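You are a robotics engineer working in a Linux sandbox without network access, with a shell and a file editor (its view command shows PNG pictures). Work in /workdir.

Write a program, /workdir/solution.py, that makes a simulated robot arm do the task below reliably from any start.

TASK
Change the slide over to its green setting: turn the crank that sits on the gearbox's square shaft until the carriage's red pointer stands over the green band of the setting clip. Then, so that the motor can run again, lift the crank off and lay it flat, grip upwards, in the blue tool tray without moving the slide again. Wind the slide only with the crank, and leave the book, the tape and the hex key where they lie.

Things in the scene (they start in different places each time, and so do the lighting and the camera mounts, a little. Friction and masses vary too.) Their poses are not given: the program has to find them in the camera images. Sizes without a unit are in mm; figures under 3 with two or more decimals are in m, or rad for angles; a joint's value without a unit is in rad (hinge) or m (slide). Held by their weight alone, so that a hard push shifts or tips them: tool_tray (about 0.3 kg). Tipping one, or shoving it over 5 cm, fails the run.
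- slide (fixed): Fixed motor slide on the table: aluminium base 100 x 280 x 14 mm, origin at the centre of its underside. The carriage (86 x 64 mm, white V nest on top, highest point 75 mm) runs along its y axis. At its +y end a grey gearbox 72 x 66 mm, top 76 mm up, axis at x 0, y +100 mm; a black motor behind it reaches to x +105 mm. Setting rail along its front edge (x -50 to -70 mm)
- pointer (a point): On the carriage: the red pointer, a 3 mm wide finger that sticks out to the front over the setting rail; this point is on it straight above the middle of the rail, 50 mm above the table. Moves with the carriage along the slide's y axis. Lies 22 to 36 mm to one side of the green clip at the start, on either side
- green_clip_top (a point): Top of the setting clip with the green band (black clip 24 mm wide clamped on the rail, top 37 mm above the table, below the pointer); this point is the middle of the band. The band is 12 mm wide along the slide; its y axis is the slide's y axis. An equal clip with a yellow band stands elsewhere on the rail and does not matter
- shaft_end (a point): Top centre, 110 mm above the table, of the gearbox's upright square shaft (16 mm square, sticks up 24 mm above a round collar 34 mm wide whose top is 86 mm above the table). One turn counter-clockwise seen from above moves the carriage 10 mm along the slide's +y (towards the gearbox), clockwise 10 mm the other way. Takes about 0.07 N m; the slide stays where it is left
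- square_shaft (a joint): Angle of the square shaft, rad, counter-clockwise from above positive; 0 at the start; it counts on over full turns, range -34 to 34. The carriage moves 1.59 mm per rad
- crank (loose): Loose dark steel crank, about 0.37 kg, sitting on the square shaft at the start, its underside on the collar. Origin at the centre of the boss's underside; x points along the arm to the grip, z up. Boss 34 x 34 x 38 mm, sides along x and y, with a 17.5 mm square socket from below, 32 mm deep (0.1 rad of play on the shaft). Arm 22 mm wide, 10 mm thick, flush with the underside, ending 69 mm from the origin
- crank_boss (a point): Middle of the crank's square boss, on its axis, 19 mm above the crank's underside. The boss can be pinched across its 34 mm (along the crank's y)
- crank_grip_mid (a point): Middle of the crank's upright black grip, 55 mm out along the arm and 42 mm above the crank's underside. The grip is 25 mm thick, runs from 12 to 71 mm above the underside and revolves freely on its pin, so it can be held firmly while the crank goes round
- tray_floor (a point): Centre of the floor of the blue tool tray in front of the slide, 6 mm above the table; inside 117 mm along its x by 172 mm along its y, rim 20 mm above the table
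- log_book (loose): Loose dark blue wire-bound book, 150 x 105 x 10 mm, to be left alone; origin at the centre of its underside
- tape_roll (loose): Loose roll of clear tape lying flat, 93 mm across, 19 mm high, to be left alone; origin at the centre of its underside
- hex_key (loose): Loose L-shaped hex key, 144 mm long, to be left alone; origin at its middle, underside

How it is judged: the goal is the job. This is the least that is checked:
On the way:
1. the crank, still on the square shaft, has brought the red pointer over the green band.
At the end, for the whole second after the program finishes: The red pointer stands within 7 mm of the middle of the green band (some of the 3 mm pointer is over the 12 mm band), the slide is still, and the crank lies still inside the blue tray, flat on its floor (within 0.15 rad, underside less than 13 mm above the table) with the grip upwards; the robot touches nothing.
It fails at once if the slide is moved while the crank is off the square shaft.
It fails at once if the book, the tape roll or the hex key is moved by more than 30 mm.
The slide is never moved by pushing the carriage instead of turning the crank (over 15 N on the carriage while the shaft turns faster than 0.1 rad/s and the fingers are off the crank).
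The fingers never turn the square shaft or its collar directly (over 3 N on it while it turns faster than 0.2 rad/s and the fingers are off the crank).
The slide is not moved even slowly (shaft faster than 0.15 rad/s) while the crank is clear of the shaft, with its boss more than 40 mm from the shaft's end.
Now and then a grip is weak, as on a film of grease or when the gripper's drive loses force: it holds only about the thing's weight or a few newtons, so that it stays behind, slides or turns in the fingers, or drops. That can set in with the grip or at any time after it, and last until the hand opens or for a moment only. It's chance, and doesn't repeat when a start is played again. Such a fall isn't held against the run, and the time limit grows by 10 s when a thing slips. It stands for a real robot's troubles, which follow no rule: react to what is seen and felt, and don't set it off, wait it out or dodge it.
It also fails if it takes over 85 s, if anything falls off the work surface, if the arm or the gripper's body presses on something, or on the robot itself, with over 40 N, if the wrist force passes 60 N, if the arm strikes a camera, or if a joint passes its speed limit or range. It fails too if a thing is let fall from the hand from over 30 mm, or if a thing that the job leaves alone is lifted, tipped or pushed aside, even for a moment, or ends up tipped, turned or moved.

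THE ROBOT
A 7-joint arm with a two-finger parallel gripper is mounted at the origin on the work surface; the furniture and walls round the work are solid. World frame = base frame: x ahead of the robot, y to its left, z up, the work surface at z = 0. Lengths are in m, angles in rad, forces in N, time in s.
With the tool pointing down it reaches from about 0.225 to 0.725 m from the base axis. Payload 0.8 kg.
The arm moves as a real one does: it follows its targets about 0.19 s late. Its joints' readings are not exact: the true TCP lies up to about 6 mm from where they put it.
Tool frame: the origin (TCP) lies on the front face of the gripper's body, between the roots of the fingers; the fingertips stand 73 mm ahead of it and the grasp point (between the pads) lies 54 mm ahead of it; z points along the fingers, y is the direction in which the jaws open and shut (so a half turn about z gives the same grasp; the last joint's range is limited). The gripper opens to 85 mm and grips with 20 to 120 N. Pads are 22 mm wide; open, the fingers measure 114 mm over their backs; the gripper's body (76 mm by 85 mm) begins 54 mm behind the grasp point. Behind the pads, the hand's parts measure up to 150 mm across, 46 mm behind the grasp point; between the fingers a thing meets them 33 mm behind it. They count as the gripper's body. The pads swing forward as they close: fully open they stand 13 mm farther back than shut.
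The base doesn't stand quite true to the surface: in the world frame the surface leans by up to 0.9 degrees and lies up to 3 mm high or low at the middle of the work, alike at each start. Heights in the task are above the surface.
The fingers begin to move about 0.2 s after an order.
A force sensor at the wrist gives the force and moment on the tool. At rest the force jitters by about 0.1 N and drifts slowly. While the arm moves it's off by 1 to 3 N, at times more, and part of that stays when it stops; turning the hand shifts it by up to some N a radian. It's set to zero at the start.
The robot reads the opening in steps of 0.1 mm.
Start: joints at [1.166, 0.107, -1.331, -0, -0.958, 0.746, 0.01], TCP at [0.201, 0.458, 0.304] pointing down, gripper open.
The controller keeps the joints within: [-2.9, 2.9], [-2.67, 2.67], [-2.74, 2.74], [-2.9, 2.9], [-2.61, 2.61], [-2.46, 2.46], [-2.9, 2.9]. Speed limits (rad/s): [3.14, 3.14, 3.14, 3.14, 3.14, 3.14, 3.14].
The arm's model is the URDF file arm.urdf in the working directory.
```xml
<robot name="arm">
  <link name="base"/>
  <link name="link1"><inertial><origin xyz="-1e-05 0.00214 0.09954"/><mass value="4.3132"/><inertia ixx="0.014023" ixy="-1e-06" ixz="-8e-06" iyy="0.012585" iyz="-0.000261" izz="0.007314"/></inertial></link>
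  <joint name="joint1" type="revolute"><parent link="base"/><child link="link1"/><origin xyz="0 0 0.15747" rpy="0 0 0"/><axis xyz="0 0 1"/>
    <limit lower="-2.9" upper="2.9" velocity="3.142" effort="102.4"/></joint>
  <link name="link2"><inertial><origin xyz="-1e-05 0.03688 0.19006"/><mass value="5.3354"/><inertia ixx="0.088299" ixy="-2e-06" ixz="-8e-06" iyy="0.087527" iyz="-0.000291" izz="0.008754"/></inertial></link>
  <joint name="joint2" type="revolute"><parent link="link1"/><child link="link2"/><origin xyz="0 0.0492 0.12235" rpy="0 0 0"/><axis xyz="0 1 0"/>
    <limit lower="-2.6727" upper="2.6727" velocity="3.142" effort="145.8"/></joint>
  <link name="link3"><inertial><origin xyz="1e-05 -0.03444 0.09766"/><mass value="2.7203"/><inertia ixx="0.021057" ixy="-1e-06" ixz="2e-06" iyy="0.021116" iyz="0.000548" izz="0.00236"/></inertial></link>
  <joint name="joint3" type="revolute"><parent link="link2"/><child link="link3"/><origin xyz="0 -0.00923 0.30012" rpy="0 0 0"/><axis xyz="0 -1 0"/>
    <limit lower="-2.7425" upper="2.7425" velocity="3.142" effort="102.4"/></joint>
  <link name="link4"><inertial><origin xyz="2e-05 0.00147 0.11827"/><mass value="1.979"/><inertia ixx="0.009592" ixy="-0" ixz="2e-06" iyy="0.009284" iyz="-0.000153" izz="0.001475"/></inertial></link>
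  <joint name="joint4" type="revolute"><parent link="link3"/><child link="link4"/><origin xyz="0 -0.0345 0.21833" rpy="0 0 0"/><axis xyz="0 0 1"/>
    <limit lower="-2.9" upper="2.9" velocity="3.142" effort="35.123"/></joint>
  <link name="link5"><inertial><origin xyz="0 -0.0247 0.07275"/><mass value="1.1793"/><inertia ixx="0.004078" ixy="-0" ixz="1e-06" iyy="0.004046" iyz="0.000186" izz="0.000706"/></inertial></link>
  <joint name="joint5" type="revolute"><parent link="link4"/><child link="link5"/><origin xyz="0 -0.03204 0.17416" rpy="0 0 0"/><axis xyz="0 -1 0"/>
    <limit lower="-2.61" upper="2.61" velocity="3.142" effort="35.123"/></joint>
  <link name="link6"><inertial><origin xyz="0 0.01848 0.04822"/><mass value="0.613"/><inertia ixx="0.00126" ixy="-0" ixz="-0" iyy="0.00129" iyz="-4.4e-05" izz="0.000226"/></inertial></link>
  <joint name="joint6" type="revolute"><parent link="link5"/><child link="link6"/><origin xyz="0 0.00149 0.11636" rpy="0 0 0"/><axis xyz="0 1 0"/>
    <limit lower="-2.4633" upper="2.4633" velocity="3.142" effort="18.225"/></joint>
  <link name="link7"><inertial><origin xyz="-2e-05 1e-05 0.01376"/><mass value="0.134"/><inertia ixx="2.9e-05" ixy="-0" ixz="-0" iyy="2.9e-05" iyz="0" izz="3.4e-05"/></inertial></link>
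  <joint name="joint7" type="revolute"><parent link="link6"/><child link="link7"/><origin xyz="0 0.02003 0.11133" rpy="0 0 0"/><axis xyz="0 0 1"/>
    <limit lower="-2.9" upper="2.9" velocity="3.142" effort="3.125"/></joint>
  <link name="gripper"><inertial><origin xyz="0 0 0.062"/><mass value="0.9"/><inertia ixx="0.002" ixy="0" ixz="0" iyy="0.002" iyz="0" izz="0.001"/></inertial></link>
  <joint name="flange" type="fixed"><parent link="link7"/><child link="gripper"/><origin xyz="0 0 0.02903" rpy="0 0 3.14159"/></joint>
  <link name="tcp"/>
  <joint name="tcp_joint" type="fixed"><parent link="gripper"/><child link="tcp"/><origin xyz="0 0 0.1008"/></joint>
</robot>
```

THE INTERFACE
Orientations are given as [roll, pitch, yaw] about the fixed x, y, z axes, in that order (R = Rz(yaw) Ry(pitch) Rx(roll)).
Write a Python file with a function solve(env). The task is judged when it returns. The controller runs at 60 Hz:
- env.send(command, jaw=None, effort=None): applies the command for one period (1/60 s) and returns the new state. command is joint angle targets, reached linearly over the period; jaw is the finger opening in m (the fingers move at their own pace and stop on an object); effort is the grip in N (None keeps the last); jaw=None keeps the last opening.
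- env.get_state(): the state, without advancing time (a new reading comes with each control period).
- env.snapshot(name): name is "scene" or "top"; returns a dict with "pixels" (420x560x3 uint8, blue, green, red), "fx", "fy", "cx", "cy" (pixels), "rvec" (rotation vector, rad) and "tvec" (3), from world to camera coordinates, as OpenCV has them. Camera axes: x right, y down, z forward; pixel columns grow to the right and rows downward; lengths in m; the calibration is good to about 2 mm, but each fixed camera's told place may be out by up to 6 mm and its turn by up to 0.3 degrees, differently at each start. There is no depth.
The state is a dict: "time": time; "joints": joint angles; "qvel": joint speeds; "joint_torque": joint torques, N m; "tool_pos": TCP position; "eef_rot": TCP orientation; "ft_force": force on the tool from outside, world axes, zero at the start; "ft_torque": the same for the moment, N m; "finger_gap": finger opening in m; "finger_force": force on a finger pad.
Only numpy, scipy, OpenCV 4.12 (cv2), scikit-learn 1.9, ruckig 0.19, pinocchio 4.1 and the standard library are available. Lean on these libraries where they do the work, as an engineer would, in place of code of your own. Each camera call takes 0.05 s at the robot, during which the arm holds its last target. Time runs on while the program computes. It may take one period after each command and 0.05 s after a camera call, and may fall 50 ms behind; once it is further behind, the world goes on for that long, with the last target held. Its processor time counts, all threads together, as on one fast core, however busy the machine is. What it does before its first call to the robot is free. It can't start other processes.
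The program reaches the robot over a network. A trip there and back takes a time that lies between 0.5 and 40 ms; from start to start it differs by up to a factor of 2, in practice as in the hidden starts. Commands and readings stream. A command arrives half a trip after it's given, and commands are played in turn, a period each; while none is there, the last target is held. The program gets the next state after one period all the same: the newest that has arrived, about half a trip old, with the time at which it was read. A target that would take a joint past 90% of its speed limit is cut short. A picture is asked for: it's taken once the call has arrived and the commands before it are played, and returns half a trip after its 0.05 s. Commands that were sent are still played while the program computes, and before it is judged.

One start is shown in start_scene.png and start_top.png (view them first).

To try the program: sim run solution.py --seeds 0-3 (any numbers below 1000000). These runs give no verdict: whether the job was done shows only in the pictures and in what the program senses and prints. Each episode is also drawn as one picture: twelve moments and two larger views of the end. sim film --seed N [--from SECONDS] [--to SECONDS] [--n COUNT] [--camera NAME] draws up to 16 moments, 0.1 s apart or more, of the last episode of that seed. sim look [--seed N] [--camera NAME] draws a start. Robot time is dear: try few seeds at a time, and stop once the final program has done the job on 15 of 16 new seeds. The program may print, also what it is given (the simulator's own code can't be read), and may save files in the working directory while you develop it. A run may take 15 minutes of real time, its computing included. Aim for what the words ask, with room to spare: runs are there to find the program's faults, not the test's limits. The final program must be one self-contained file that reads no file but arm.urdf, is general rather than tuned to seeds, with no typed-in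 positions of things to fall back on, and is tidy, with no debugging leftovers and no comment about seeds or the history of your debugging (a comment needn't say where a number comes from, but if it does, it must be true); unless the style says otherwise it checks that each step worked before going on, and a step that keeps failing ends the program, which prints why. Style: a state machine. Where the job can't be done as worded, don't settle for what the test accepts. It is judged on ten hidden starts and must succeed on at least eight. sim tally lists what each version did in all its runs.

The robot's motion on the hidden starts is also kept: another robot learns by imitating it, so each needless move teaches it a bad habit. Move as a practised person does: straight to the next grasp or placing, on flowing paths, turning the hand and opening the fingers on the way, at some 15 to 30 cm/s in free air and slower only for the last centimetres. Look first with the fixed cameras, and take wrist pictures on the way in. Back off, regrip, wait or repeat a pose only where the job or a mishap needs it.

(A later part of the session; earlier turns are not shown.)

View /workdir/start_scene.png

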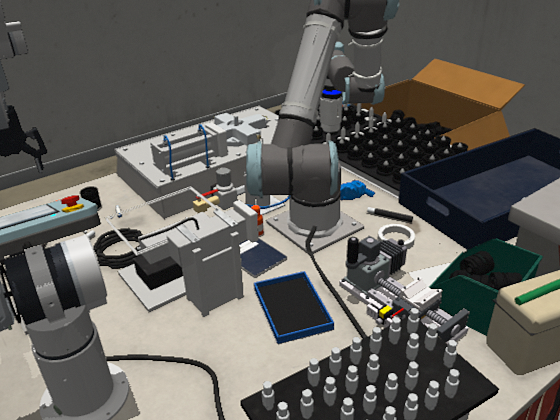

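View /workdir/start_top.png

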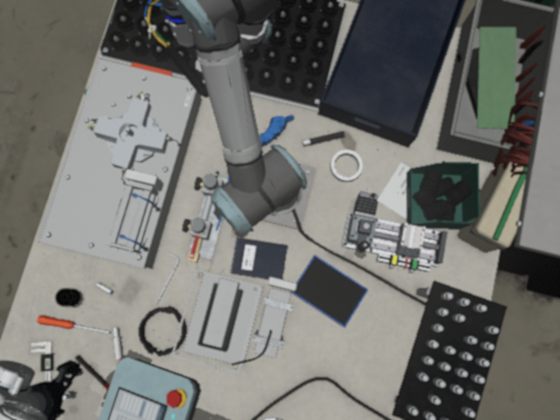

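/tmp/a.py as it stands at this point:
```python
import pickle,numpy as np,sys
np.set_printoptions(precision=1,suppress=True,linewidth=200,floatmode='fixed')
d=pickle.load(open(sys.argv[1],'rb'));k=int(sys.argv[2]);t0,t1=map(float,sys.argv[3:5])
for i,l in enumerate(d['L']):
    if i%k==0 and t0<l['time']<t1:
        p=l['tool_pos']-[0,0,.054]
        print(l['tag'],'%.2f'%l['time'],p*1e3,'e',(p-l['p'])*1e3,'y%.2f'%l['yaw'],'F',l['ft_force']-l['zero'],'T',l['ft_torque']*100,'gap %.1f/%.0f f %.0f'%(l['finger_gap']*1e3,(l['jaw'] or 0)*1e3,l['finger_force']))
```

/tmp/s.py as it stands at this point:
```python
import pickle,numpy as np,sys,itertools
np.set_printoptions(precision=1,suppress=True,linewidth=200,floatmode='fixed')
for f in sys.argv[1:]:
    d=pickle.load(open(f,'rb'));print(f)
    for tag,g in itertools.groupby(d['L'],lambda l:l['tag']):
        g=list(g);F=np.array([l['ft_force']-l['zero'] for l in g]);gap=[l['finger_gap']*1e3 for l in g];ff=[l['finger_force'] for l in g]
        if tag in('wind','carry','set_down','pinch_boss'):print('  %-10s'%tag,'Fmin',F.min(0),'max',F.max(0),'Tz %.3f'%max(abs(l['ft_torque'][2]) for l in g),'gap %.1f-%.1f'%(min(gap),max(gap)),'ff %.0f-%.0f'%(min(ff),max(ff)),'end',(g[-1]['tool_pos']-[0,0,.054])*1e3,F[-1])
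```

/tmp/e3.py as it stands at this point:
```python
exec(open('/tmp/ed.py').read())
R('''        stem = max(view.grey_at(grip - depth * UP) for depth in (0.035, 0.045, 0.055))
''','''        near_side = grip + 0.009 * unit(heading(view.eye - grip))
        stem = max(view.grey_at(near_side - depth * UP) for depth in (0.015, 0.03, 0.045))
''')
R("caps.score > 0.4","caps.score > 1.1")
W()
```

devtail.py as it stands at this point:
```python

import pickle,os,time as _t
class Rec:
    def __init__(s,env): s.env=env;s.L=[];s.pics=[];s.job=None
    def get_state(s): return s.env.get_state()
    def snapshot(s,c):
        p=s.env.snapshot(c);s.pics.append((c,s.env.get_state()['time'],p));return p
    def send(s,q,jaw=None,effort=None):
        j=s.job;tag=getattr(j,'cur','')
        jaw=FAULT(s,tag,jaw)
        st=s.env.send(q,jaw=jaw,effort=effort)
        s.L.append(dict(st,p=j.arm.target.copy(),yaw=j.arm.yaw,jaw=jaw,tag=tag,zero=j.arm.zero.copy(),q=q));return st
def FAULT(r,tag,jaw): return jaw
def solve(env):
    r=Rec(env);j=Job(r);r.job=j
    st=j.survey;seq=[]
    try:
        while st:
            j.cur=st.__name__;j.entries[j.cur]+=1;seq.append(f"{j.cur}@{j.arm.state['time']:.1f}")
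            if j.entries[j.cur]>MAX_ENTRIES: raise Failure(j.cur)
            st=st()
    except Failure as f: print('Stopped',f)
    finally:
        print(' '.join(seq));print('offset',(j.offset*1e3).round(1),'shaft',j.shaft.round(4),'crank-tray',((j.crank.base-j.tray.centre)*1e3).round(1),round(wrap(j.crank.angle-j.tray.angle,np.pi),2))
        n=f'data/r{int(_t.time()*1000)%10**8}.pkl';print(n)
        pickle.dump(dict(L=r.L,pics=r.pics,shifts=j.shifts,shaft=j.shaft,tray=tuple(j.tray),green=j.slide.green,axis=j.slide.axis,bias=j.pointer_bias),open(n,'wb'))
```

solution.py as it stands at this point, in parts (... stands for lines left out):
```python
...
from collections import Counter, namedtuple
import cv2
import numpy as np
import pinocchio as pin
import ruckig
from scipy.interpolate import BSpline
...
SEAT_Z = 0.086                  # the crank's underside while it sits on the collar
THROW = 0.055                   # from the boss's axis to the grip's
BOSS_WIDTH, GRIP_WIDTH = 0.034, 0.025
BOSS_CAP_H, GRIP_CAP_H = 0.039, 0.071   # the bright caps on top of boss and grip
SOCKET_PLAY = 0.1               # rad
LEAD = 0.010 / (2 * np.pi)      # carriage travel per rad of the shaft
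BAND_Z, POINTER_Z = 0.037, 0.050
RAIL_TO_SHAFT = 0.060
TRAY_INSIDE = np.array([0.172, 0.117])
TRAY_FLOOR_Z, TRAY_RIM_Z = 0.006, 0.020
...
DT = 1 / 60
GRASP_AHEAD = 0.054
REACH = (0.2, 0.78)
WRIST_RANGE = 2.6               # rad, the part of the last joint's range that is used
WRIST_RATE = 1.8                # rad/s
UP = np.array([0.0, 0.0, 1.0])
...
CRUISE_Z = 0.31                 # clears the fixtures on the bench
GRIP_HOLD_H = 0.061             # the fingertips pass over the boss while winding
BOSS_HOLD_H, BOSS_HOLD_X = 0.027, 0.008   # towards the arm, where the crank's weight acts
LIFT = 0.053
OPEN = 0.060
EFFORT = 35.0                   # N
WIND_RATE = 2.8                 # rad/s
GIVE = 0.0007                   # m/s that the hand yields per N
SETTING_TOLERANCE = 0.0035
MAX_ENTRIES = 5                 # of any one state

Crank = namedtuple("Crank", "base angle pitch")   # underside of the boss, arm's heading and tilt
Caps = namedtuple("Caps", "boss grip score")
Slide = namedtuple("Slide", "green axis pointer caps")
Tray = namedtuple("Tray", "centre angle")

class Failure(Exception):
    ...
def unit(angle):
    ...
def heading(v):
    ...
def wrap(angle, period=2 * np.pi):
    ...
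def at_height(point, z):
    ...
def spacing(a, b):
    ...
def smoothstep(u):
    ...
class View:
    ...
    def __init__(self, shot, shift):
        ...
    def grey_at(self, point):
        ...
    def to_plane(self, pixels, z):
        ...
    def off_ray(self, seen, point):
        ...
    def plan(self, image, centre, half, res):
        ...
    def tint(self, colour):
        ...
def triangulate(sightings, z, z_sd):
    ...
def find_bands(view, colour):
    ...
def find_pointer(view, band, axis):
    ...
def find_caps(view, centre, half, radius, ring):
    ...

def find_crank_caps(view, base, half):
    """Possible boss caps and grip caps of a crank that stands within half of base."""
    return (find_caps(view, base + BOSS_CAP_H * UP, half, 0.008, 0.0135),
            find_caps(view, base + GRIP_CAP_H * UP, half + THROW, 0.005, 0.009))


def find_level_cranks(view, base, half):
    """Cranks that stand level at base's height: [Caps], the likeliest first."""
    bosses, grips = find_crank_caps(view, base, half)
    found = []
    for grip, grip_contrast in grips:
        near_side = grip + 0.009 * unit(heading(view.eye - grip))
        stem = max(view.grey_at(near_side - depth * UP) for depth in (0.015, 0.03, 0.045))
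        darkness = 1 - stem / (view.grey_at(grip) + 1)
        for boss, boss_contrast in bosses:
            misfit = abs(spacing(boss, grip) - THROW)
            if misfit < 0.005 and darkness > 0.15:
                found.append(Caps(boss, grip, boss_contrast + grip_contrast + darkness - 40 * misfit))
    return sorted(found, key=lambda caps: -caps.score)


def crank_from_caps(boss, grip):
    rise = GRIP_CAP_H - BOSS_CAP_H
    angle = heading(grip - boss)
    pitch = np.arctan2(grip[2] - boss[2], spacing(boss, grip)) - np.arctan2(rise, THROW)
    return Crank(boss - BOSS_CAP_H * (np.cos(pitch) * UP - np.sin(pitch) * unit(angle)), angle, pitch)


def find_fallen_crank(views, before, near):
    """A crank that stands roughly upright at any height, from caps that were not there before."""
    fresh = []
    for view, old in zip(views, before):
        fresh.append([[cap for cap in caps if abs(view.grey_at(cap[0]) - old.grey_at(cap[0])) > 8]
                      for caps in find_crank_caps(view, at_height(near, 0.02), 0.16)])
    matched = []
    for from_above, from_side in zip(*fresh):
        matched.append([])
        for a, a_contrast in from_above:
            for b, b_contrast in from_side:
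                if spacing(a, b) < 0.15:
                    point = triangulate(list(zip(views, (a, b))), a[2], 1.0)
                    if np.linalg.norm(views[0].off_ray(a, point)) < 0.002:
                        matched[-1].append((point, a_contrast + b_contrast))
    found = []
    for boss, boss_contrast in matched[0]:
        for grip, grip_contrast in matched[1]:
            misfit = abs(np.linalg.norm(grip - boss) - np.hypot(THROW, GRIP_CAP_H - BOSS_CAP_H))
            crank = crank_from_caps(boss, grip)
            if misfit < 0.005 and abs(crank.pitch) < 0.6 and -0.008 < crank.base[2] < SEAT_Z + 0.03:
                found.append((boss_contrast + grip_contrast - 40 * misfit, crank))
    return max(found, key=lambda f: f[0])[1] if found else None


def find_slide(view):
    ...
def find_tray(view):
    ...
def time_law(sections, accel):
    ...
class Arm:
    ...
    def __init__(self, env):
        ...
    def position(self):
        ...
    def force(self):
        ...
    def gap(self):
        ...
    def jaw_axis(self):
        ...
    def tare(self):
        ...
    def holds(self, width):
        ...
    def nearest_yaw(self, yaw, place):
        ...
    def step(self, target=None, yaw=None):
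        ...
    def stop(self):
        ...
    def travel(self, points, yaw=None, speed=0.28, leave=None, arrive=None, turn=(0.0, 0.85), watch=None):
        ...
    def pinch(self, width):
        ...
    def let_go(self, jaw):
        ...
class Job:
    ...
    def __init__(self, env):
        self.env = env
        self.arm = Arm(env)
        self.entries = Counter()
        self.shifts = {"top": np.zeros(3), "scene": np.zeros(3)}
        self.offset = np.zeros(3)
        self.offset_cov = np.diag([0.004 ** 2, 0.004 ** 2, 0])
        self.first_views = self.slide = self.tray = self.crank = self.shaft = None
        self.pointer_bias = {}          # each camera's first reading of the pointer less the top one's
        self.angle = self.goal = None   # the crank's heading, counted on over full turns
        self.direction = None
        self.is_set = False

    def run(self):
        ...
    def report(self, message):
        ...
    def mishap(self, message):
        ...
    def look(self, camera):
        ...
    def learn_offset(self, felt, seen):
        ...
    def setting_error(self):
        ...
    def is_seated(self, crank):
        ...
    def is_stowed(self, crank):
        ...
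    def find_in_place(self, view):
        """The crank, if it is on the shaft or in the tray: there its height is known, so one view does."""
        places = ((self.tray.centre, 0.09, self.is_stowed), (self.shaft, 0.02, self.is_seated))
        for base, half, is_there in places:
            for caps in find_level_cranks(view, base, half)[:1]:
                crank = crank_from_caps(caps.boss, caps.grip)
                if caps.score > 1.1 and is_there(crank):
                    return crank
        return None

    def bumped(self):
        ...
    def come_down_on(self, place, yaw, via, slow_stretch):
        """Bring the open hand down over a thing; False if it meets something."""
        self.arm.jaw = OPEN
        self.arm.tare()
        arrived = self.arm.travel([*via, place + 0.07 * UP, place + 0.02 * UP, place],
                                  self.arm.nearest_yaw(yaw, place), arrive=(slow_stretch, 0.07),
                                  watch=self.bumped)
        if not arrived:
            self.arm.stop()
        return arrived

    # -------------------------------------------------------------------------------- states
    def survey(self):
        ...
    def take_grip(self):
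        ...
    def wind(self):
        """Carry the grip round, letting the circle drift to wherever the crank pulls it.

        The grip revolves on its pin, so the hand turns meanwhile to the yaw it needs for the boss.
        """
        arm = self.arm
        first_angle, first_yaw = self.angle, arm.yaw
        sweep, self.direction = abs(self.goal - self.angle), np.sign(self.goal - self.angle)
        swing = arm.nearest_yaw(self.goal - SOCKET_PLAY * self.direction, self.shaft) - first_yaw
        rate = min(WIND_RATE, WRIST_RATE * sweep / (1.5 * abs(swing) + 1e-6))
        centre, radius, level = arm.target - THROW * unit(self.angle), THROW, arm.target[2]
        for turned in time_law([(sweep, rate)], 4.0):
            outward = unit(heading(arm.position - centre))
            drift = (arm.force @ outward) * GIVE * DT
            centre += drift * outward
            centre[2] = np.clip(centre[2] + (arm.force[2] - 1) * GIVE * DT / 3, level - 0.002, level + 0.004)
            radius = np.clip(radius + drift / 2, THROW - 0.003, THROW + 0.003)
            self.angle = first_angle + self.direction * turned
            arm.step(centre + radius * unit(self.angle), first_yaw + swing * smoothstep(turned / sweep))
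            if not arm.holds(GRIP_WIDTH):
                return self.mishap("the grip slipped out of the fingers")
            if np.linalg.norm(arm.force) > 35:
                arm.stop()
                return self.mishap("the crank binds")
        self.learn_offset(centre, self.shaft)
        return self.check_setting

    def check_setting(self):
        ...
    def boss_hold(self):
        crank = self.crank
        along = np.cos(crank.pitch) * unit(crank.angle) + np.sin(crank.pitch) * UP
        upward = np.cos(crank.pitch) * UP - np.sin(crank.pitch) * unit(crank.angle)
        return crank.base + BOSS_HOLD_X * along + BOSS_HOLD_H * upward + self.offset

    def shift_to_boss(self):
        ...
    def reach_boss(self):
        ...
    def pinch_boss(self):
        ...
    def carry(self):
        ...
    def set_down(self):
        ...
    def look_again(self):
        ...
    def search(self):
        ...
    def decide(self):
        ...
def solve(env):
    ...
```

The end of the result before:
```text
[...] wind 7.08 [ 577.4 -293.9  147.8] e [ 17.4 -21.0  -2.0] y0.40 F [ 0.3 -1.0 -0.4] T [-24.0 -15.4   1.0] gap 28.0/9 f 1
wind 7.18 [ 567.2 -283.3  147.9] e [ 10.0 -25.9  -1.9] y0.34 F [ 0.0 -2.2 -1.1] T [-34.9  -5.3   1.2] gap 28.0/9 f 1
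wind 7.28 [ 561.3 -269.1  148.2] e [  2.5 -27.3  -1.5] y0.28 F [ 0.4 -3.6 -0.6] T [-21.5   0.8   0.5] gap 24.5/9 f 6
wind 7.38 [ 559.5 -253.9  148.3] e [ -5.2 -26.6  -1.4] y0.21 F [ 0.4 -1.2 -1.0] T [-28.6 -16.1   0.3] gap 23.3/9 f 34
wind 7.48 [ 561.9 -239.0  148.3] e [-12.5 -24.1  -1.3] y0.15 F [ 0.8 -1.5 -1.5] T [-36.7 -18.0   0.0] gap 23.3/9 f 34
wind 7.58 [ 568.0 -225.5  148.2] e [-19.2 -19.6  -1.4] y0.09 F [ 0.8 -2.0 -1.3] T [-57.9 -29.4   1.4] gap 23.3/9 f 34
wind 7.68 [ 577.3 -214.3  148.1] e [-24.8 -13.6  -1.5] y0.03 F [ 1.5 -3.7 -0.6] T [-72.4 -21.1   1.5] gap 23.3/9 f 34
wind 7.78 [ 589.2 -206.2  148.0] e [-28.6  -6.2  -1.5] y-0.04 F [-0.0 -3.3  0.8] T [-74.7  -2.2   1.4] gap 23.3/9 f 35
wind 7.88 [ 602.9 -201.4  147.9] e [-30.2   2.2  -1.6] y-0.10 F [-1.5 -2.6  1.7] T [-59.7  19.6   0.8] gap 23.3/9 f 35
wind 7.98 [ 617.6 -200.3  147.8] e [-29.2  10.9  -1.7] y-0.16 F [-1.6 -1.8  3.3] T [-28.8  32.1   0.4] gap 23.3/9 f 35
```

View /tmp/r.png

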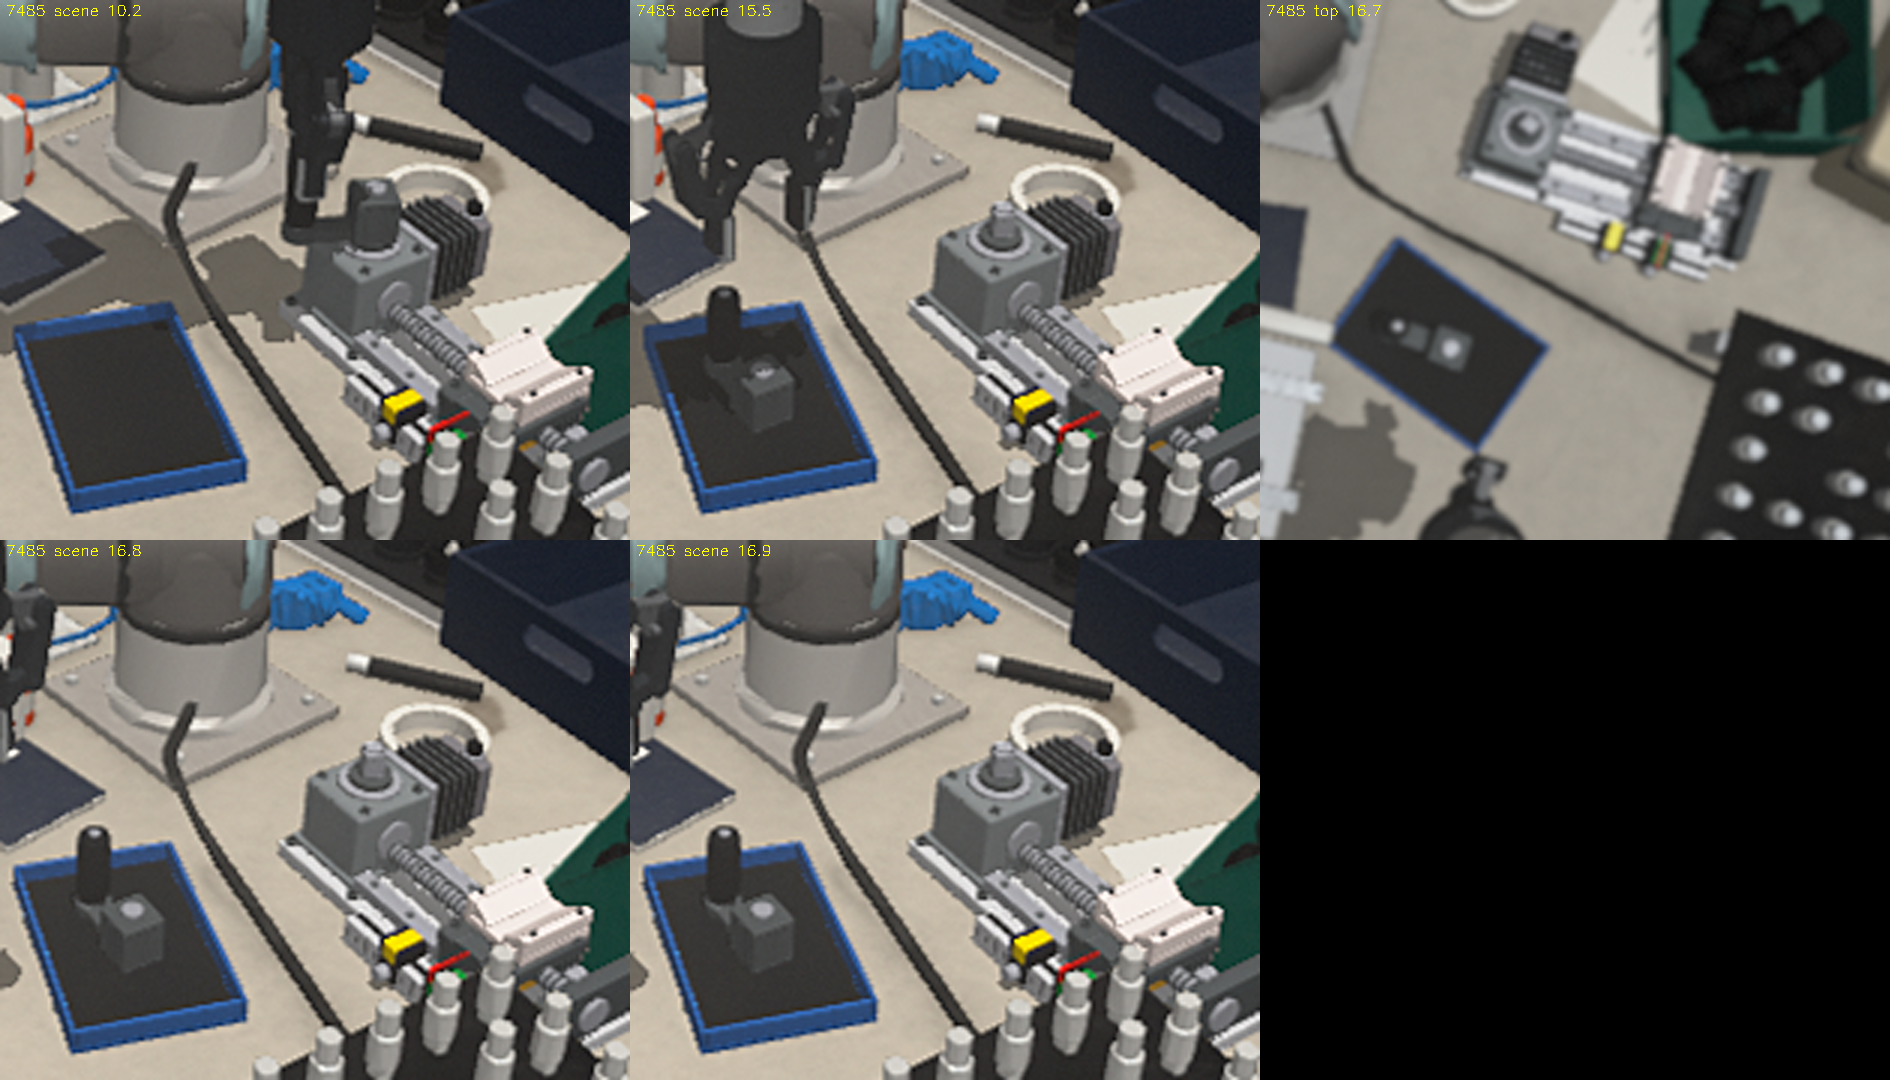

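```bash
cd /workdir; sed -i "s/,'crank-tray',((j.crank.base-j.tray.centre)\*1e3).round(1),round(wrap(j.crank.angle-j.tray.angle,np.pi),2))/,'crank-tray',j.crank and (((j.crank.base-j.tray.centre)*1e3).round(1).tolist(),round(float(wrap(j.crank.angle-j.tray.angle,np.pi)),2)))/" devtail.py
cat > /tmp/e4.py <<'E'
exec(open('/tmp/ed.py').read())
R('''        near_side = grip + 0.009 * unit(heading(view.eye - grip))
        stem = max(view.grey_at(near_side - depth * UP) for depth in (0.015, 0.03, 0.045))
        darkness = 1 - stem / (view.grey_at(grip) + 1)
''','''        darkness = stem_darkness(view, grip)
''')
R('''def find_level_cranks(''','''def stem_darkness(view, cap, up=UP):
    """How much darker than a cap the place below it is, where the black grip would be: at most 1."""
    near_side = cap + 0.009 * unit(heading(view.eye - cap))
    stem = max(view.grey_at(near_side - depth * up) for depth in (0.015, 0.03, 0.045))
    return 1 - stem / (view.grey_at(cap) + 1)


def find_level_cranks(''')
R('''            if misfit < 0.005 and abs(crank.pitch) < 0.6 and -0.008 < crank.base[2] < SEAT_Z + 0.03:
                found.append((boss_contrast + grip_contrast - 40 * misfit, crank))
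''','''            if misfit < 0.005 and abs(crank.pitch) < 0.6 and -0.008 < crank.base[2] < SEAT_Z + 0.03:
                darkness = min(stem_darkness(view, grip, crank_axes(crank)[1]) for view in views)
                score = (boss_contrast + grip_contrast) / 2 + darkness - 40 * misfit
                if score > SURE:
                    found.append((score, crank))
''')
R('''    return Crank(boss - BOSS_CAP_H * (np.cos(pitch) * UP - np.sin(pitch) * unit(angle)), angle, pitch)
''','''    crank = Crank(boss, angle, pitch)
    return crank._replace(base=boss - BOSS_CAP_H * crank_axes(crank)[1])
''')
R('''def crank_from_caps(''','''def crank_axes(crank):
    """The directions of the crank's arm and of its grip."""
    c, s = np.cos(crank.pitch), np.sin(crank.pitch)
    return c * unit(crank.angle) + s * UP, c * UP - s * unit(crank.angle)


def crank_from_caps(''')
R('''        crank = self.crank
        along = np.cos(crank.pitch) * unit(crank.angle) + np.sin(crank.pitch) * UP
        upward = np.cos(crank.pitch) * UP - np.sin(crank.pitch) * unit(crank.angle)
        return crank.base +''','''        along, upward = crank_axes(self.crank)
        return self.crank.base +''')
R('''            for caps in find_level_cranks(view, base, half)[:1]:
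                crank = crank_from_caps(caps.boss, caps.grip)
                if caps.score > 1.1 and is_there(crank):
                    return crank
''','''            for rank, caps in enumerate(find_level_cranks(view, base, half)):
                crank = crank_from_caps(caps.boss, caps.grip)
                as_laid = (self.laid is not None and spacing(crank.base, self.laid.base) < 0.015
                           and abs(wrap(crank.angle - self.laid.angle)) < 0.25)
                if (as_laid or (rank == 0 and caps.score > SURE)) and is_there(crank):
                    return crank
''')
R('''there its height is known, so one view does."""''','''there its height is known, so one view does.

        A faint sighting, as in the hand's shadow, counts only where the crank has just been laid.
        """''')
R('''        self.is_set = False
''','''        self.is_set = False
        self.laid = None                # where the crank was last felt to touch down
''')
R('''        arm.stop()
        return self.look_again
''','''        arm.stop()
        self.laid = self.crank
        return self.look_again
''')
R("MAX_ENTRIES = 5 ","SURE = 1.1                      # score above which a pair of caps is the crank\nMAX_ENTRIES = 5 ")
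W()
E
python /tmp/e4.py; cat solution.py devtail.py > dev.py; sim run dev.py --seeds 14-25 | grep -v drawn
```

```text
seed 14: ran (18.95 s, 0.05 s of it while the program computed)
  peaks (forces smoothed over 0.04 s; joint_speed as a share of its limit): {'wrist_N': 11.02, 'joint_speed': 0.28}
  printed:
      0.0 s  the pointer stands -30.4 mm from the green band
     12.3 s  wound; the pointer stands -0.1 mm from the band's middle
     17.5 s  done: the crank lies in the tray and the pointer stands +0.0 mm from the band's middle
    survey@0.0 take_grip@0.0 wind@4.6 check_setting@12.3 shift_to_boss@12.3 pinch_boss@13.2 carry@13.8 set_down@15.9 look_again@16.4 decide@17.5
    offset [ 1.6 -2.5  0. ] shaft [ 0.5892 -0.2362  0.0862] crank-tray ([10.6, 13.6, 0.0], -0.29)
    data/r15560858.pkl
seed 15: ran (17.83 s)
  peaks (forces smoothed over 0.04 s; joint_speed as a share of its limit): {'wrist_N': 10.16, 'joint_speed': 0.54}
  printed:
      0.0 s  the pointer stands -24.7 mm from the green band
     10.9 s  wound; the pointer stands -0.1 mm from the band's middle
     16.4 s  done: the crank lies in the tray and the pointer stands +0.1 mm from the band's middle
    survey@0.0 take_grip@0.0 wind@4.5 check_setting@10.9 shift_to_boss@10.9 pinch_boss@11.9 carry@12.5 set_down@14.7 look_again@15.3 decide@16.4
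    offset [1.5 2.3 0. ] shaft [ 0.6067 -0.2235  0.0849] crank-tray ([-5.5, -5.9, 0.0], -0.21)
    data/r15563387.pkl
seed 16: ran (17.76 s, 0.05 s of it while the program computed)
  peaks (forces smoothed over 0.04 s; joint_speed as a share of its limit): {'wrist_N': 10.17, 'joint_speed': 0.33}
  printed:
      0.0 s  the pointer stands +24.5 mm from the green band
     11.0 s  wound; the pointer stands +0.1 mm from the band's middle
     16.4 s  done: the crank lies in the tray and the pointer stands -0.1 mm from the band's middle
    survey@0.0 take_grip@0.0 wind@4.7 check_setting@11.0 shift_to_boss@11.0 pinch_boss@12.0 carry@12.6 set_down@14.8 look_again@15.3 decide@16.4
    offset [ 1.4 -1.9  0. ] shaft [ 0.5927 -0.2447  0.0868] crank-tray ([-6.9, -8.9, 0.0], -0.4)
    data/r15559981.pkl
seed 17: ran (18.5 s, 0.05 s of it while the program computed)
  peaks (forces smoothed over 0.04 s; joint_speed as a share of its limit): {'wrist_N': 10.88, 'joint_speed': 0.29}
  printed:
      0.0 s  the pointer stands -27.6 mm from the green band
     11.7 s  wound; the pointer stands -0.3 mm from the band's middle
     17.1 s  done: the crank lies in the tray and the pointer stands -0.3 mm from the band's middle
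    survey@0.0 take_grip@0.0 wind@4.7 check_setting@11.7 shift_to_boss@11.7 pinch_boss@12.7 carry@13.3 set_down@15.5 look_again@16.0 decide@17.1
    offset [ 5.1 -0.9  0. ] shaft [ 0.5979 -0.2532  0.0866] crank-tray ([-3.7, -10.9, 0.0], 0.35)
    data/r15557099.pkl
seed 18: ran (18.93 s, 0.11 s of it while the program computed)
  peaks (forces smoothed over 0.04 s; joint_speed as a share of its limit): {'wrist_N': 9.62, 'joint_speed': 0.52}
  printed:
      0.0 s  the pointer stands -29.7 mm from the green band
     12.1 s  wound; the pointer stands -0.3 mm from the band's middle
     17.5 s  done: the crank lies in the tray and the pointer stands -0.3 mm from the band's middle
    survey@0.0 take_grip@0.0 wind@4.6 check_setting@12.1 shift_to_boss@12.1 pinch_boss@13.0 carry@13.7 set_down@15.8 look_again@16.4 decide@17.5
    offset [0.8 1.3 0. ] shaft [ 0.6002 -0.2266  0.0847] crank-tray ([11.0, 10.2, 0.0], -0.32)
    data/r15590148.pkl
seed 19: ran (19.57 s, 0.12 s of it while the program computed)
  peaks (forces smoothed over 0.04 s; joint_speed as a share of its limit): {'wrist_N': 10.23, 'joint_speed': 0.29}
  printed:
      0.0 s  the pointer stands -32.5 mm from the green band
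     12.7 s  wound; the pointer stands -0.4 mm from the band's middle
     18.1 s  done: the crank lies in the tray and the pointer stands -0.3 mm from the band's middle
    survey@0.0 take_grip@0.0 wind@4.5 check_setting@12.7 shift_to_boss@12.7 pinch_boss@13.6 carry@14.2 set_down@16.4 look_again@17.0 decide@18.1
    offset [ 2.3 -1.1  0. ] shaft [ 0.5992 -0.211   0.0833] crank-tray ([0.5, 10.4, 0.0], 0.32)
    data/r15594672.pkl
seed 20: ran (17.58 s)
  peaks (forces smoothed over 0.04 s; joint_speed as a share of its limit): {'wrist_N': 9.76, 'joint_speed': 0.48}
  printed:
      0.0 s  the pointer stands -24.1 mm from the green band
     10.9 s  wound; the pointer stands -0.3 mm from the band's middle
     16.2 s  done: the crank lies in the tray and the pointer stands -0.3 mm from the band's middle
    survey@0.0 take_grip@0.0 wind@4.6 check_setting@10.9 shift_to_boss@10.9 pinch_boss@11.8 carry@12.4 set_down@14.6 look_again@15.1 decide@16.2
    offset [2. 5. 0.] shaft [ 0.5841 -0.2453  0.0865] crank-tray ([6.2, 13.6, 0.0], 0.28)
    data/r15586359.pkl
seed 21: ran (20.52 s, 0.12 s of it while the program computed)
  peaks (forces smoothed over 0.04 s; joint_speed as a share of its limit): {'wrist_N': 9.21, 'joint_speed': 0.3}
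  printed:
      0.0 s  the pointer stands -36.5 mm from the green band
     13.7 s  wound; the pointer stands +0.2 mm from the band's middle
     19.1 s  done: the crank lies in the tray and the pointer stands +0.3 mm from the band's middle
    survey@0.0 take_grip@0.0 wind@4.6 check_setting@13.7 shift_to_boss@13.7 pinch_boss@14.6 carry@15.2 set_down@17.5 look_again@18.0 decide@19.1
    offset [-1.2 -0.3  0. ] shaft [ 0.6134 -0.2298  0.0868] crank-tray ([-9.2, -3.8, 0.0], -0.21)
    data/r15596855.pkl
seed 22: ran (24.62 s, 0.11 s of it while the program computed)
  peaks (forces smoothed over 0.04 s; joint_speed as a share of its limit): {'wrist_N': 10.55, 'joint_speed': 0.58}
  printed:
      0.0 s  the pointer stands -35.9 mm from the green band
     13.6 s  wound; the pointer stands -0.0 mm from the band's middle
     15.8 s  the crank slipped out of the fingers
     23.2 s  done: the crank lies in the tray and the pointer stands +0.1 mm from the band's middle
    survey@0.0 take_grip@0.0 wind@4.7 check_setting@13.6 shift_to_boss@13.6 pinch_boss@14.5 carry@15.2 look_again@15.8 decide@16.9 reach_boss@16.9 pinch_boss@18.6 carry@19.3 set_down@21.4 look_again@22.1 decide@23.2
    offset [3.4 3.  0. ] shaft [ 0.5792 -0.2541  0.0845] crank-tray ([-8.0, -2.9, 0.0], -0.3)
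    data/r15640805.pkl
seed 23: ran (18.66 s, 0.05 s of it while the program computed)
  peaks (forces smoothed over 0.04 s; joint_speed as a share of its limit): {'wrist_N': 8.73, 'joint_speed': 0.29}
  printed:
      0.0 s  the pointer stands +28.7 mm from the green band
     11.9 s  wound; the pointer stands -0.3 mm from the band's middle
     17.2 s  done: the crank lies in the tray and the pointer stands -0.3 mm from the band's middle
    survey@0.0 take_grip@0.0 wind@4.6 check_setting@11.9 shift_to_boss@11.9 pinch_boss@12.8 carry@13.5 set_down@15.6 look_again@16.1 decide@17.2
    offset [ 0.1 -3.   0. ] shaft [ 0.6037 -0.2337  0.0862] crank-tray ([13.1, 7.1, 0.0], -0.24)
    data/r15621517.pkl
seed 24: ran (17.69 s, 0.06 s of it while the program computed)
  peaks (forces smoothed over 0.04 s; joint_speed as a share of its limit): {'wrist_N': 11.55, 'joint_speed': 0.28}
  printed:
      0.0 s  the pointer stands +23.8 mm from the green band
     10.8 s  wound; the pointer stands +0.1 mm from the band's middle
     16.3 s  done: the crank lies in the tray and the pointer stands +0.0 mm from the band's middle
    survey@0.0 take_grip@0.0 wind@4.6 check_setting@10.8 shift_to_boss@10.8 pinch_boss@11.8 carry@12.4 set_down@14.6 look_again@15.2 decide@16.3
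    offset [ 3.4 -6.8  0. ] shaft [ 0.581  -0.2363  0.0844] crank-tray ([-5.9, -4.2, 0.0], -0.33)
    data/r15625612.pkl
seed 25: ran (19.55 s, 0.06 s of it while the program computed)
  peaks (forces smoothed over 0.04 s; joint_speed as a share of its limit): {'wrist_N': 10.64, 'joint_speed': 0.29}
  printed:
      0.0 s  the pointer stands +31.6 mm from the green band
     12.7 s  wound; the pointer stands -0.7 mm from the band's middle
     18.1 s  done: the crank lies in the tray and the pointer stands -0.8 mm from the band's middle
    survey@0.0 take_grip@0.0 wind@4.7 check_setting@12.7 shift_to_boss@12.7 pinch_boss@13.6 carry@14.3 set_down@16.4 look_again@17.0 decide@18.1
    offset [4.2 3.1 0. ] shaft [ 0.581  -0.2695  0.0842] crank-tray ([-4.0, -10.0, 0.0], 0.32)
    data/r15631719.pkl
12 run
```

```bash
cd /workdir; python /tmp/a.py data/r15640805.pkl 3 14.9 16.4; python /tmp/s.py data/r155*.pkl data/r156*.pkl | grep -v pinch | cut -c1-150
```

View /workdir/pics/film_39_22.png

```text
pinch_boss 14.93 [ 590.5 -248.0  112.3] e [0.4 0.3 0.8] y0.36 F [-0.1 -0.1  0.2] T [-2.3  2.0  0.4] gap 44.6/28 f 0
pinch_boss 14.97 [ 590.5 -248.1  112.1] e [0.4 0.2 0.6] y0.36 F [-0.1 -0.2  0.4] T [-2.1  0.2  0.3] gap 40.6/24 f 0
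pinch_boss 15.03 [ 590.7 -248.8  112.2] e [ 0.6 -0.6  0.7] y0.36 F [ 0.2 -1.7  0.5] T [-32.9   3.1   1.2] gap 36.7/20 f 1
pinch_boss 15.07 [ 590.8 -249.7  112.7] e [ 0.6 -1.4  1.2] y0.36 F [ 0.7 -0.8 -1.1] T [-17.9  -7.7   5.3] gap 33.6/18 f 37
pinch_boss 15.12 [ 590.7 -249.7  112.6] e [ 0.5 -1.3  1.1] y0.36 F [ 0.3 -1.5  2.0] T [-25.2   1.2   2.1] gap 33.6/18 f 37
carry 15.18 [ 590.7 -249.7  112.6] e [ 0.5 -1.2 -0.0] y0.36 F [ 0.5 -2.1  2.2] T [-42.2  -2.7   2.9] gap 33.6/18 f 37
carry 15.22 [ 590.7 -249.7  112.6] e [ 0.5 -1.2 -0.3] y0.36 F [ 0.9 -1.4  3.1] T [-21.3 -12.6   4.1] gap 33.6/18 f 37
carry 15.28 [ 590.7 -249.7  112.6] e [ 0.5 -1.2 -1.7] y0.36 F [ 0.7 -2.0  3.3] T [-38.4 -10.4   2.5] gap 33.6/18 f 37
carry 15.32 [ 590.7 -249.7  112.6] e [ 0.5 -1.2 -4.7] y0.36 F [ 1.2 -2.0  3.0] T [-37.9 -18.1   2.8] gap 33.6/18 f 37
carry 15.38 [ 590.7 -249.7  112.6] e [ 0.5 -1.2 -8.8] y0.36 F [ 1.9 -2.1  1.5] T [-36.9 -32.6   3.0] gap 33.6/18 f 37
carry 15.43 [ 590.6 -249.7  112.7] e [  0.4  -1.2 -13.3] y0.36 F [ 2.8 -3.7 -1.5] T [-66.1 -45.6   5.9] gap 33.6/18 f 37
carry 15.47 [ 590.4 -249.9  112.9] e [  0.2  -1.4 -17.5] y0.36 F [ 4.2 -3.8 -4.7] T [-70.9 -79.3   8.0] gap 33.6/18 f 37
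carry 15.53 [ 589.9 -250.2  114.8] e [ -0.3  -1.7 -20.2] y0.36 F [ 2.6 -6.0 -3.2] T [-106.6  -51.4   11.1] gap 33.5/18 f 37
carry 15.57 [ 589.3 -250.5  119.3] e [ -0.9  -2.0 -20.2] y0.36 F [ 1.7 -5.3 -2.5] T [-100.0  -40.4    7.9] gap 33.5/18 f 32
carry 15.62 [ 589.2 -250.5  124.5] e [ -1.0  -2.0 -19.8] y0.36 F [ 1.0 -5.0 -1.6] T [-96.6 -28.8   9.4] gap 33.5/18 f 26
carry 15.68 [ 589.7 -250.1  129.3] e [ -0.5  -1.6 -21.0] y0.36 F [ 2.0 -4.9 -1.5] T [-92.7 -33.5  10.1] gap 33.5/18 f 22
carry 15.72 [ 589.7 -250.0  133.9] e [ -0.5  -1.5 -24.3] y0.36 F [ 2.2 -4.5 -1.7] T [-91.1 -36.4   8.6] gap 33.5/18 f 19
carry 15.78 [ 589.1 -250.1  139.0] e [  2.9  -3.3 -27.3] y0.36 F [ 1.6 -3.9 -1.4] T [-82.6 -30.3   6.9] gap 33.5/18 f 13
carry 15.82 [ 589.0 -250.2  145.3] e [ 12.9  -7.7 -24.2] y0.36 F [ 1.6 -5.3 -1.0] T [-103.0  -33.6    4.3] gap 30.0/18 f 3
look_again 15.88 [ 587.0 -247.2  152.3] e [ 14.5  -6.3 -17.7] y0.36 F [ 0.1 -0.1  0.6] T [-8.7 -1.9  0.1] gap 22.0/47 f 0
look_again 15.93 [ 583.6 -243.8  159.1] e [ 11.1  -3.0 -10.9] y0.36 F [0.8 0.7 0.4] T [ 0.1 -6.9  0.8] gap 18.1/47 f 0
look_again 15.97 [ 579.5 -241.8  165.9] e [ 7.0 -0.9 -4.1] y0.36 F [-0.6  0.7  0.7] T [2.8 7.4 0.4] gap 18.0/47 f 0
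look_again 16.02 [ 577.4 -241.4  170.7] e [ 4.9 -0.5  0.1] y0.36 F [-0.2  0.6  1.6] T [-1.9  3.4  0.1] gap 18.0/47 f 0
look_again 16.07 [ 576.1 -241.0  172.2] e [ 3.6 -0.2 -0.3] y0.36 F [ 0.1 -0.2  1.6] T [-5.5  0.2  0.4] gap 21.6/47 f 0
look_again 16.12 [ 574.3 -239.9  171.3] e [ 1.8  0.9 -5.0] y0.36 F [-0.4 -0.2  0.7] T [-1.8  2.8  0.5] gap 28.8/47 f 0
look_again 16.18 [ 572.9 -239.1  170.2] e [  0.4   1.7 -12.0] y0.36 F [-0.5  0.1 -0.2] T [0.4 3.7 0.4] gap 36.3/47 f 0
look_again 16.23 [ 572.4 -239.3  170.7] e [ -0.1   1.6 -19.4] y0.36 F [ 0.4 -0.3 -0.4] T [-1.9 -1.2  0.0] gap 43.7/47 f 0
look_again 16.27 [ 571.6 -239.4  173.0] e [ -0.9   1.5 -26.8] y0.36 F [-0.2 -0.5 -0.5] T [-2.9  2.6 -0.1] gap 47.2/47 f 0
look_again 16.32 [ 571.1 -239.1  177.4] e [ -1.4   1.7 -33.9] y0.36 F [-0.1 -0.5 -0.7] T [-1.8  2.7 -0.2] gap 47.3/47 f 0
look_again 16.38 [ 571.3 -239.2  184.4] e [ -1.2   1.7 -39.3] y0.36 F [ 0.5 -0.2 -0.7] T [-1.0  0.1  0.5] gap 47.3/47 f 0
data/r15557099.pkl
  wind       Fmin [-3.6 -6.5 -3.5] max [7.6 5.0 9.4] Tz 0.031 gap 23.3-23.3 ff 34-36 end [ 615.9 -200.7  150.7] [ 0.1 -4.6 -3.2]
  carry      Fmin [-2.2 -1.6 -6.4] max [6.0 1.9 2.3] Tz 0.027 gap 33.8-33.8 ff 36-36 end [ 412.2 -177.1   47.3] [ 0.5  0.8 -3.4]
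  set_down   Fmin [-1.1  0.3 -4.3] max [0.4 1.2 6.2] Tz 0.020 gap 33.8-33.8 ff 36-37 end [ 412.0 -177.1   35.7] [-1.1  0.9  1.0]
data/r15559981.pkl
  wind       Fmin [-3.1 -6.5 -0.7] max [6.9 4.5 9.1] Tz 0.035 gap 23.3-23.3 ff 34-36 end [ 651.0 -246.6  148.8] [-3.1  1.1 -0.5]
  carry      Fmin [-1.0 -1.6 -6.0] max [4.1 5.8 7.0] Tz 0.098 gap 34.7-34.7 ff 34-35 end [ 399.0 -173.8   48.1] [ 0.6 -0.1 -3.8]
  set_down   Fmin [-1.5 -1.2 -3.5] max [0.6 0.2 6.1] Tz 0.036 gap 34.7-34.7 ff 34-35 end [ 398.4 -173.4   37.4] [-1.5 -0.6  4.4]
data/r15560858.pkl
  wind       Fmin [-3.6 -6.0 -5.4] max [8.2 5.4 8.3] Tz 0.065 gap 23.3-23.3 ff 34-36 end [ 542.8 -241.8  148.6] [ 1.9  1.3 -0.8]
  carry      Fmin [-2.1 -8.0 -7.8] max [3.7 0.9 4.8] Tz 0.123 gap 33.5-33.5 ff 36-37 end [ 418.3 -143.9   46.7] [-0.7 -0.7 -4.1]
  set_down   Fmin [-2.2 -1.5 -4.6] max [0.1 0.6 4.6] Tz 0.051 gap 33.5-33.5 ff 36-37 end [ 418.2 -144.4   36.5] [-2.2 -0.1  3.7]
data/r15563387.pkl
  wind       Fmin [-2.8 -3.9 -2.8] max [5.1 5.1 7.7] Tz 0.024 gap 23.5-23.5 ff 34-35 end [ 655.4 -251.2  146.6] [-1.2 -0.9 -0.3]
  carry      Fmin [-1.6 -3.4 -7.3] max [3.0 1.4 3.3] Tz 0.029 gap 33.8-33.8 ff 36-37 end [ 404.0 -160.8   47.6] [ 0.3 -0.2 -4.4]
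  set_down   Fmin [-2.6 -0.6 -4.8] max [0.6 0.5 5.7] Tz 0.063 gap 33.8-33.8 ff 36-38 end [ 403.1 -161.1   34.5] [-2.6  0.2  5.7]
data/r15586359.pkl
  wind       Fmin [-4.0 -2.6 -3.3] max [6.7 8.9 8.1] Tz 0.073 gap 23.3-23.3 ff 35-35 end [ 621.1 -276.0  147.6] [-4.0  2.5 -1.5]
  carry      Fmin [-2.4 -2.3 -7.2] max [5.9 1.7 1.7] Tz 0.075 gap 33.5-33.5 ff 35-36 end [ 398.7 -169.0   47.9] [-0.3 -0.6 -4.0]
  set_down   Fmin [-1.3 -0.8 -4.2] max [0.2 1.5 6.4] Tz 0.070 gap 33.5-33.5 ff 36-37 end [ 398.3 -168.8   36.1] [-1.3  1.5  6.4]
data/r15590148.pkl
  wind       Fmin [-3.0 -3.3 -4.7] max [5.2 4.4 6.7] Tz 0.024 gap 23.5-23.5 ff 34-35 end [ 554.3 -200.1  146.3] [ 4.2 -1.1 -4.6]
  carry      Fmin [-3.3 -5.9 -6.6] max [1.9 1.7 4.3] Tz 0.101 gap 33.6-33.6 ff 35-37 end [ 422.3 -153.3   48.0] [ 0.6  0.1 -4.6]
  set_down   Fmin [-1.9 -0.1 -4.7] max [0.6 1.4 6.1] Tz 0.041 gap 33.6-33.6 ff 36-37 end [ 421.1 -154.1   34.1] [-1.9  0.6  4.0]
data/r15594672.pkl
  wind       Fmin [-3.1 -6.2 -5.1] max [7.6 5.6 9.1] Tz 0.053 gap 23.5-23.6 ff 34-35 end [ 582.7 -264.8  145.9] [-0.9  1.4  0.1]
  carry      Fmin [-2.6 -2.5 -5.8] max [5.3 1.3 2.2] Tz 0.065 gap 33.5-33.5 ff 36-37 end [ 414.8 -149.8   48.0] [ 0.0  0.1 -3.2]
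  set_down   Fmin [-0.8 -0.3 -3.1] max [ 0.7  1.2 10.4] Tz 0.054 gap 33.5-33.5 ff 36-38 end [ 414.2 -149.7   32.4] [-0.8  0.5 -0.0]
data/r15596855.pkl
  wind       Fmin [-3.7 -3.4 -4.1] max [3.2 3.6 6.3] Tz 0.033 gap 23.3-23.3 ff 34-35 end [ 660.4 -198.9  147.5] [-2.6 -3.3  0.3]
  carry      Fmin [-2.6 -2.9 -7.0] max [6.2 1.6 2.7] Tz 0.042 gap 34.0-34.0 ff 35-36 end [ 405.8 -147.9   47.9] [ 0.5  0.1 -4.3]
  set_down   Fmin [-1.5 -0.5 -4.3] max [0.9 0.5 5.2] Tz 0.030 gap 34.0-34.0 ff 36-37 end [ 405.6 -147.7   36.2] [-1.5  0.2  3.4]
data/r15621517.pkl
  wind       Fmin [-3.0 -5.6 -4.8] max [6.1 3.2 8.8] Tz 0.028 gap 23.3-23.3 ff 34-35 end [ 554.4 -257.2  149.3] [ 3.2 -0.2 -4.8]
  carry      Fmin [-3.4 -1.3 -6.0] max [2.2 2.6 6.1] Tz 0.111 gap 33.6-33.6 ff 35-36 end [ 419.2 -163.5   47.9] [-0.2  0.4 -3.8]
  set_down   Fmin [-1.5  0.1 -4.1] max [0.1 0.7 5.7] Tz 0.013 gap 33.6-33.6 ff 35-36 end [ 418.4 -163.1   35.5] [-1.5  0.6  1.6]
data/r15625612.pkl
  wind       Fmin [-2.7 -5.6 -3.3] max [ 7.6  6.2 10.5] Tz 0.047 gap 23.3-23.3 ff 35-37 end [ 643.2 -215.3  147.6] [0.8 1.8 2.5]
  carry      Fmin [-3.5 -2.3 -6.8] max [6.0 1.9 3.0] Tz 0.035 gap 33.9-33.9 ff 36-37 end [ 401.8 -168.9   47.4] [ 0.4  0.7 -3.7]
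  set_down   Fmin [-2.1  0.1 -3.8] max [0.4 1.1 7.8] Tz 0.052 gap 33.9-33.9 ff 36-37 end [ 401.4 -169.1   34.0] [-2.1  0.7  7.8]
data/r15631719.pkl
  wind       Fmin [-2.4 -6.3 -5.4] max [7.0 5.0 9.4] Tz 0.045 gap 23.5-23.5 ff 34-36 end [ 577.1 -216.8  147.3] [-1.6  0.6  1.7]
  carry      Fmin [-1.9 -0.9 -6.1] max [6.9 1.9 2.7] Tz 0.111 gap 33.5-33.5 ff 36-37 end [ 412.8 -175.0   47.8] [ 0.1  0.7 -3.2]
  set_down   Fmin [-1.0  0.1 -3.3] max [0.5 0.9 7.6] Tz 0.012 gap 33.5-33.5 ff 36-38 end [ 412.9 -174.4   33.4] [-1.0  0.9  1.0]
data/r15640805.pkl
  wind       Fmin [-3.6 -6.0 -5.1] max [7.0 5.6 9.4] Tz 0.035 gap 23.5-23.5 ff 34-36 end [ 634.0 -230.3  147.8] [-2.7 -2.4 -1.7]
  carry      Fmin [ 0.5 -6.2 -5.3] max [ 4.7 -1.4  3.3] Tz 0.208 gap 27.3-33.6 ff 0-38 end [ 589.0 -249.4  147.8] [ 2.4 -2.1  0.6]
  carry      Fmin [-2.5 -3.8 -6.3] max [5.6 1.8 1.4] Tz 0.110 gap 33.5-33.5 ff 37-37 end [ 398.6 -165.8   47.6] [ 0.2  0.0 -4.0]
  set_down   Fmin [-2.3 -0.7 -4.2] max [0.6 0.5 8.7] Tz 0.077 gap 33.5-33.5 ff 37-38 end [ 398.4 -165.6   33.6] [-2.3 -0.5  8.7]
```

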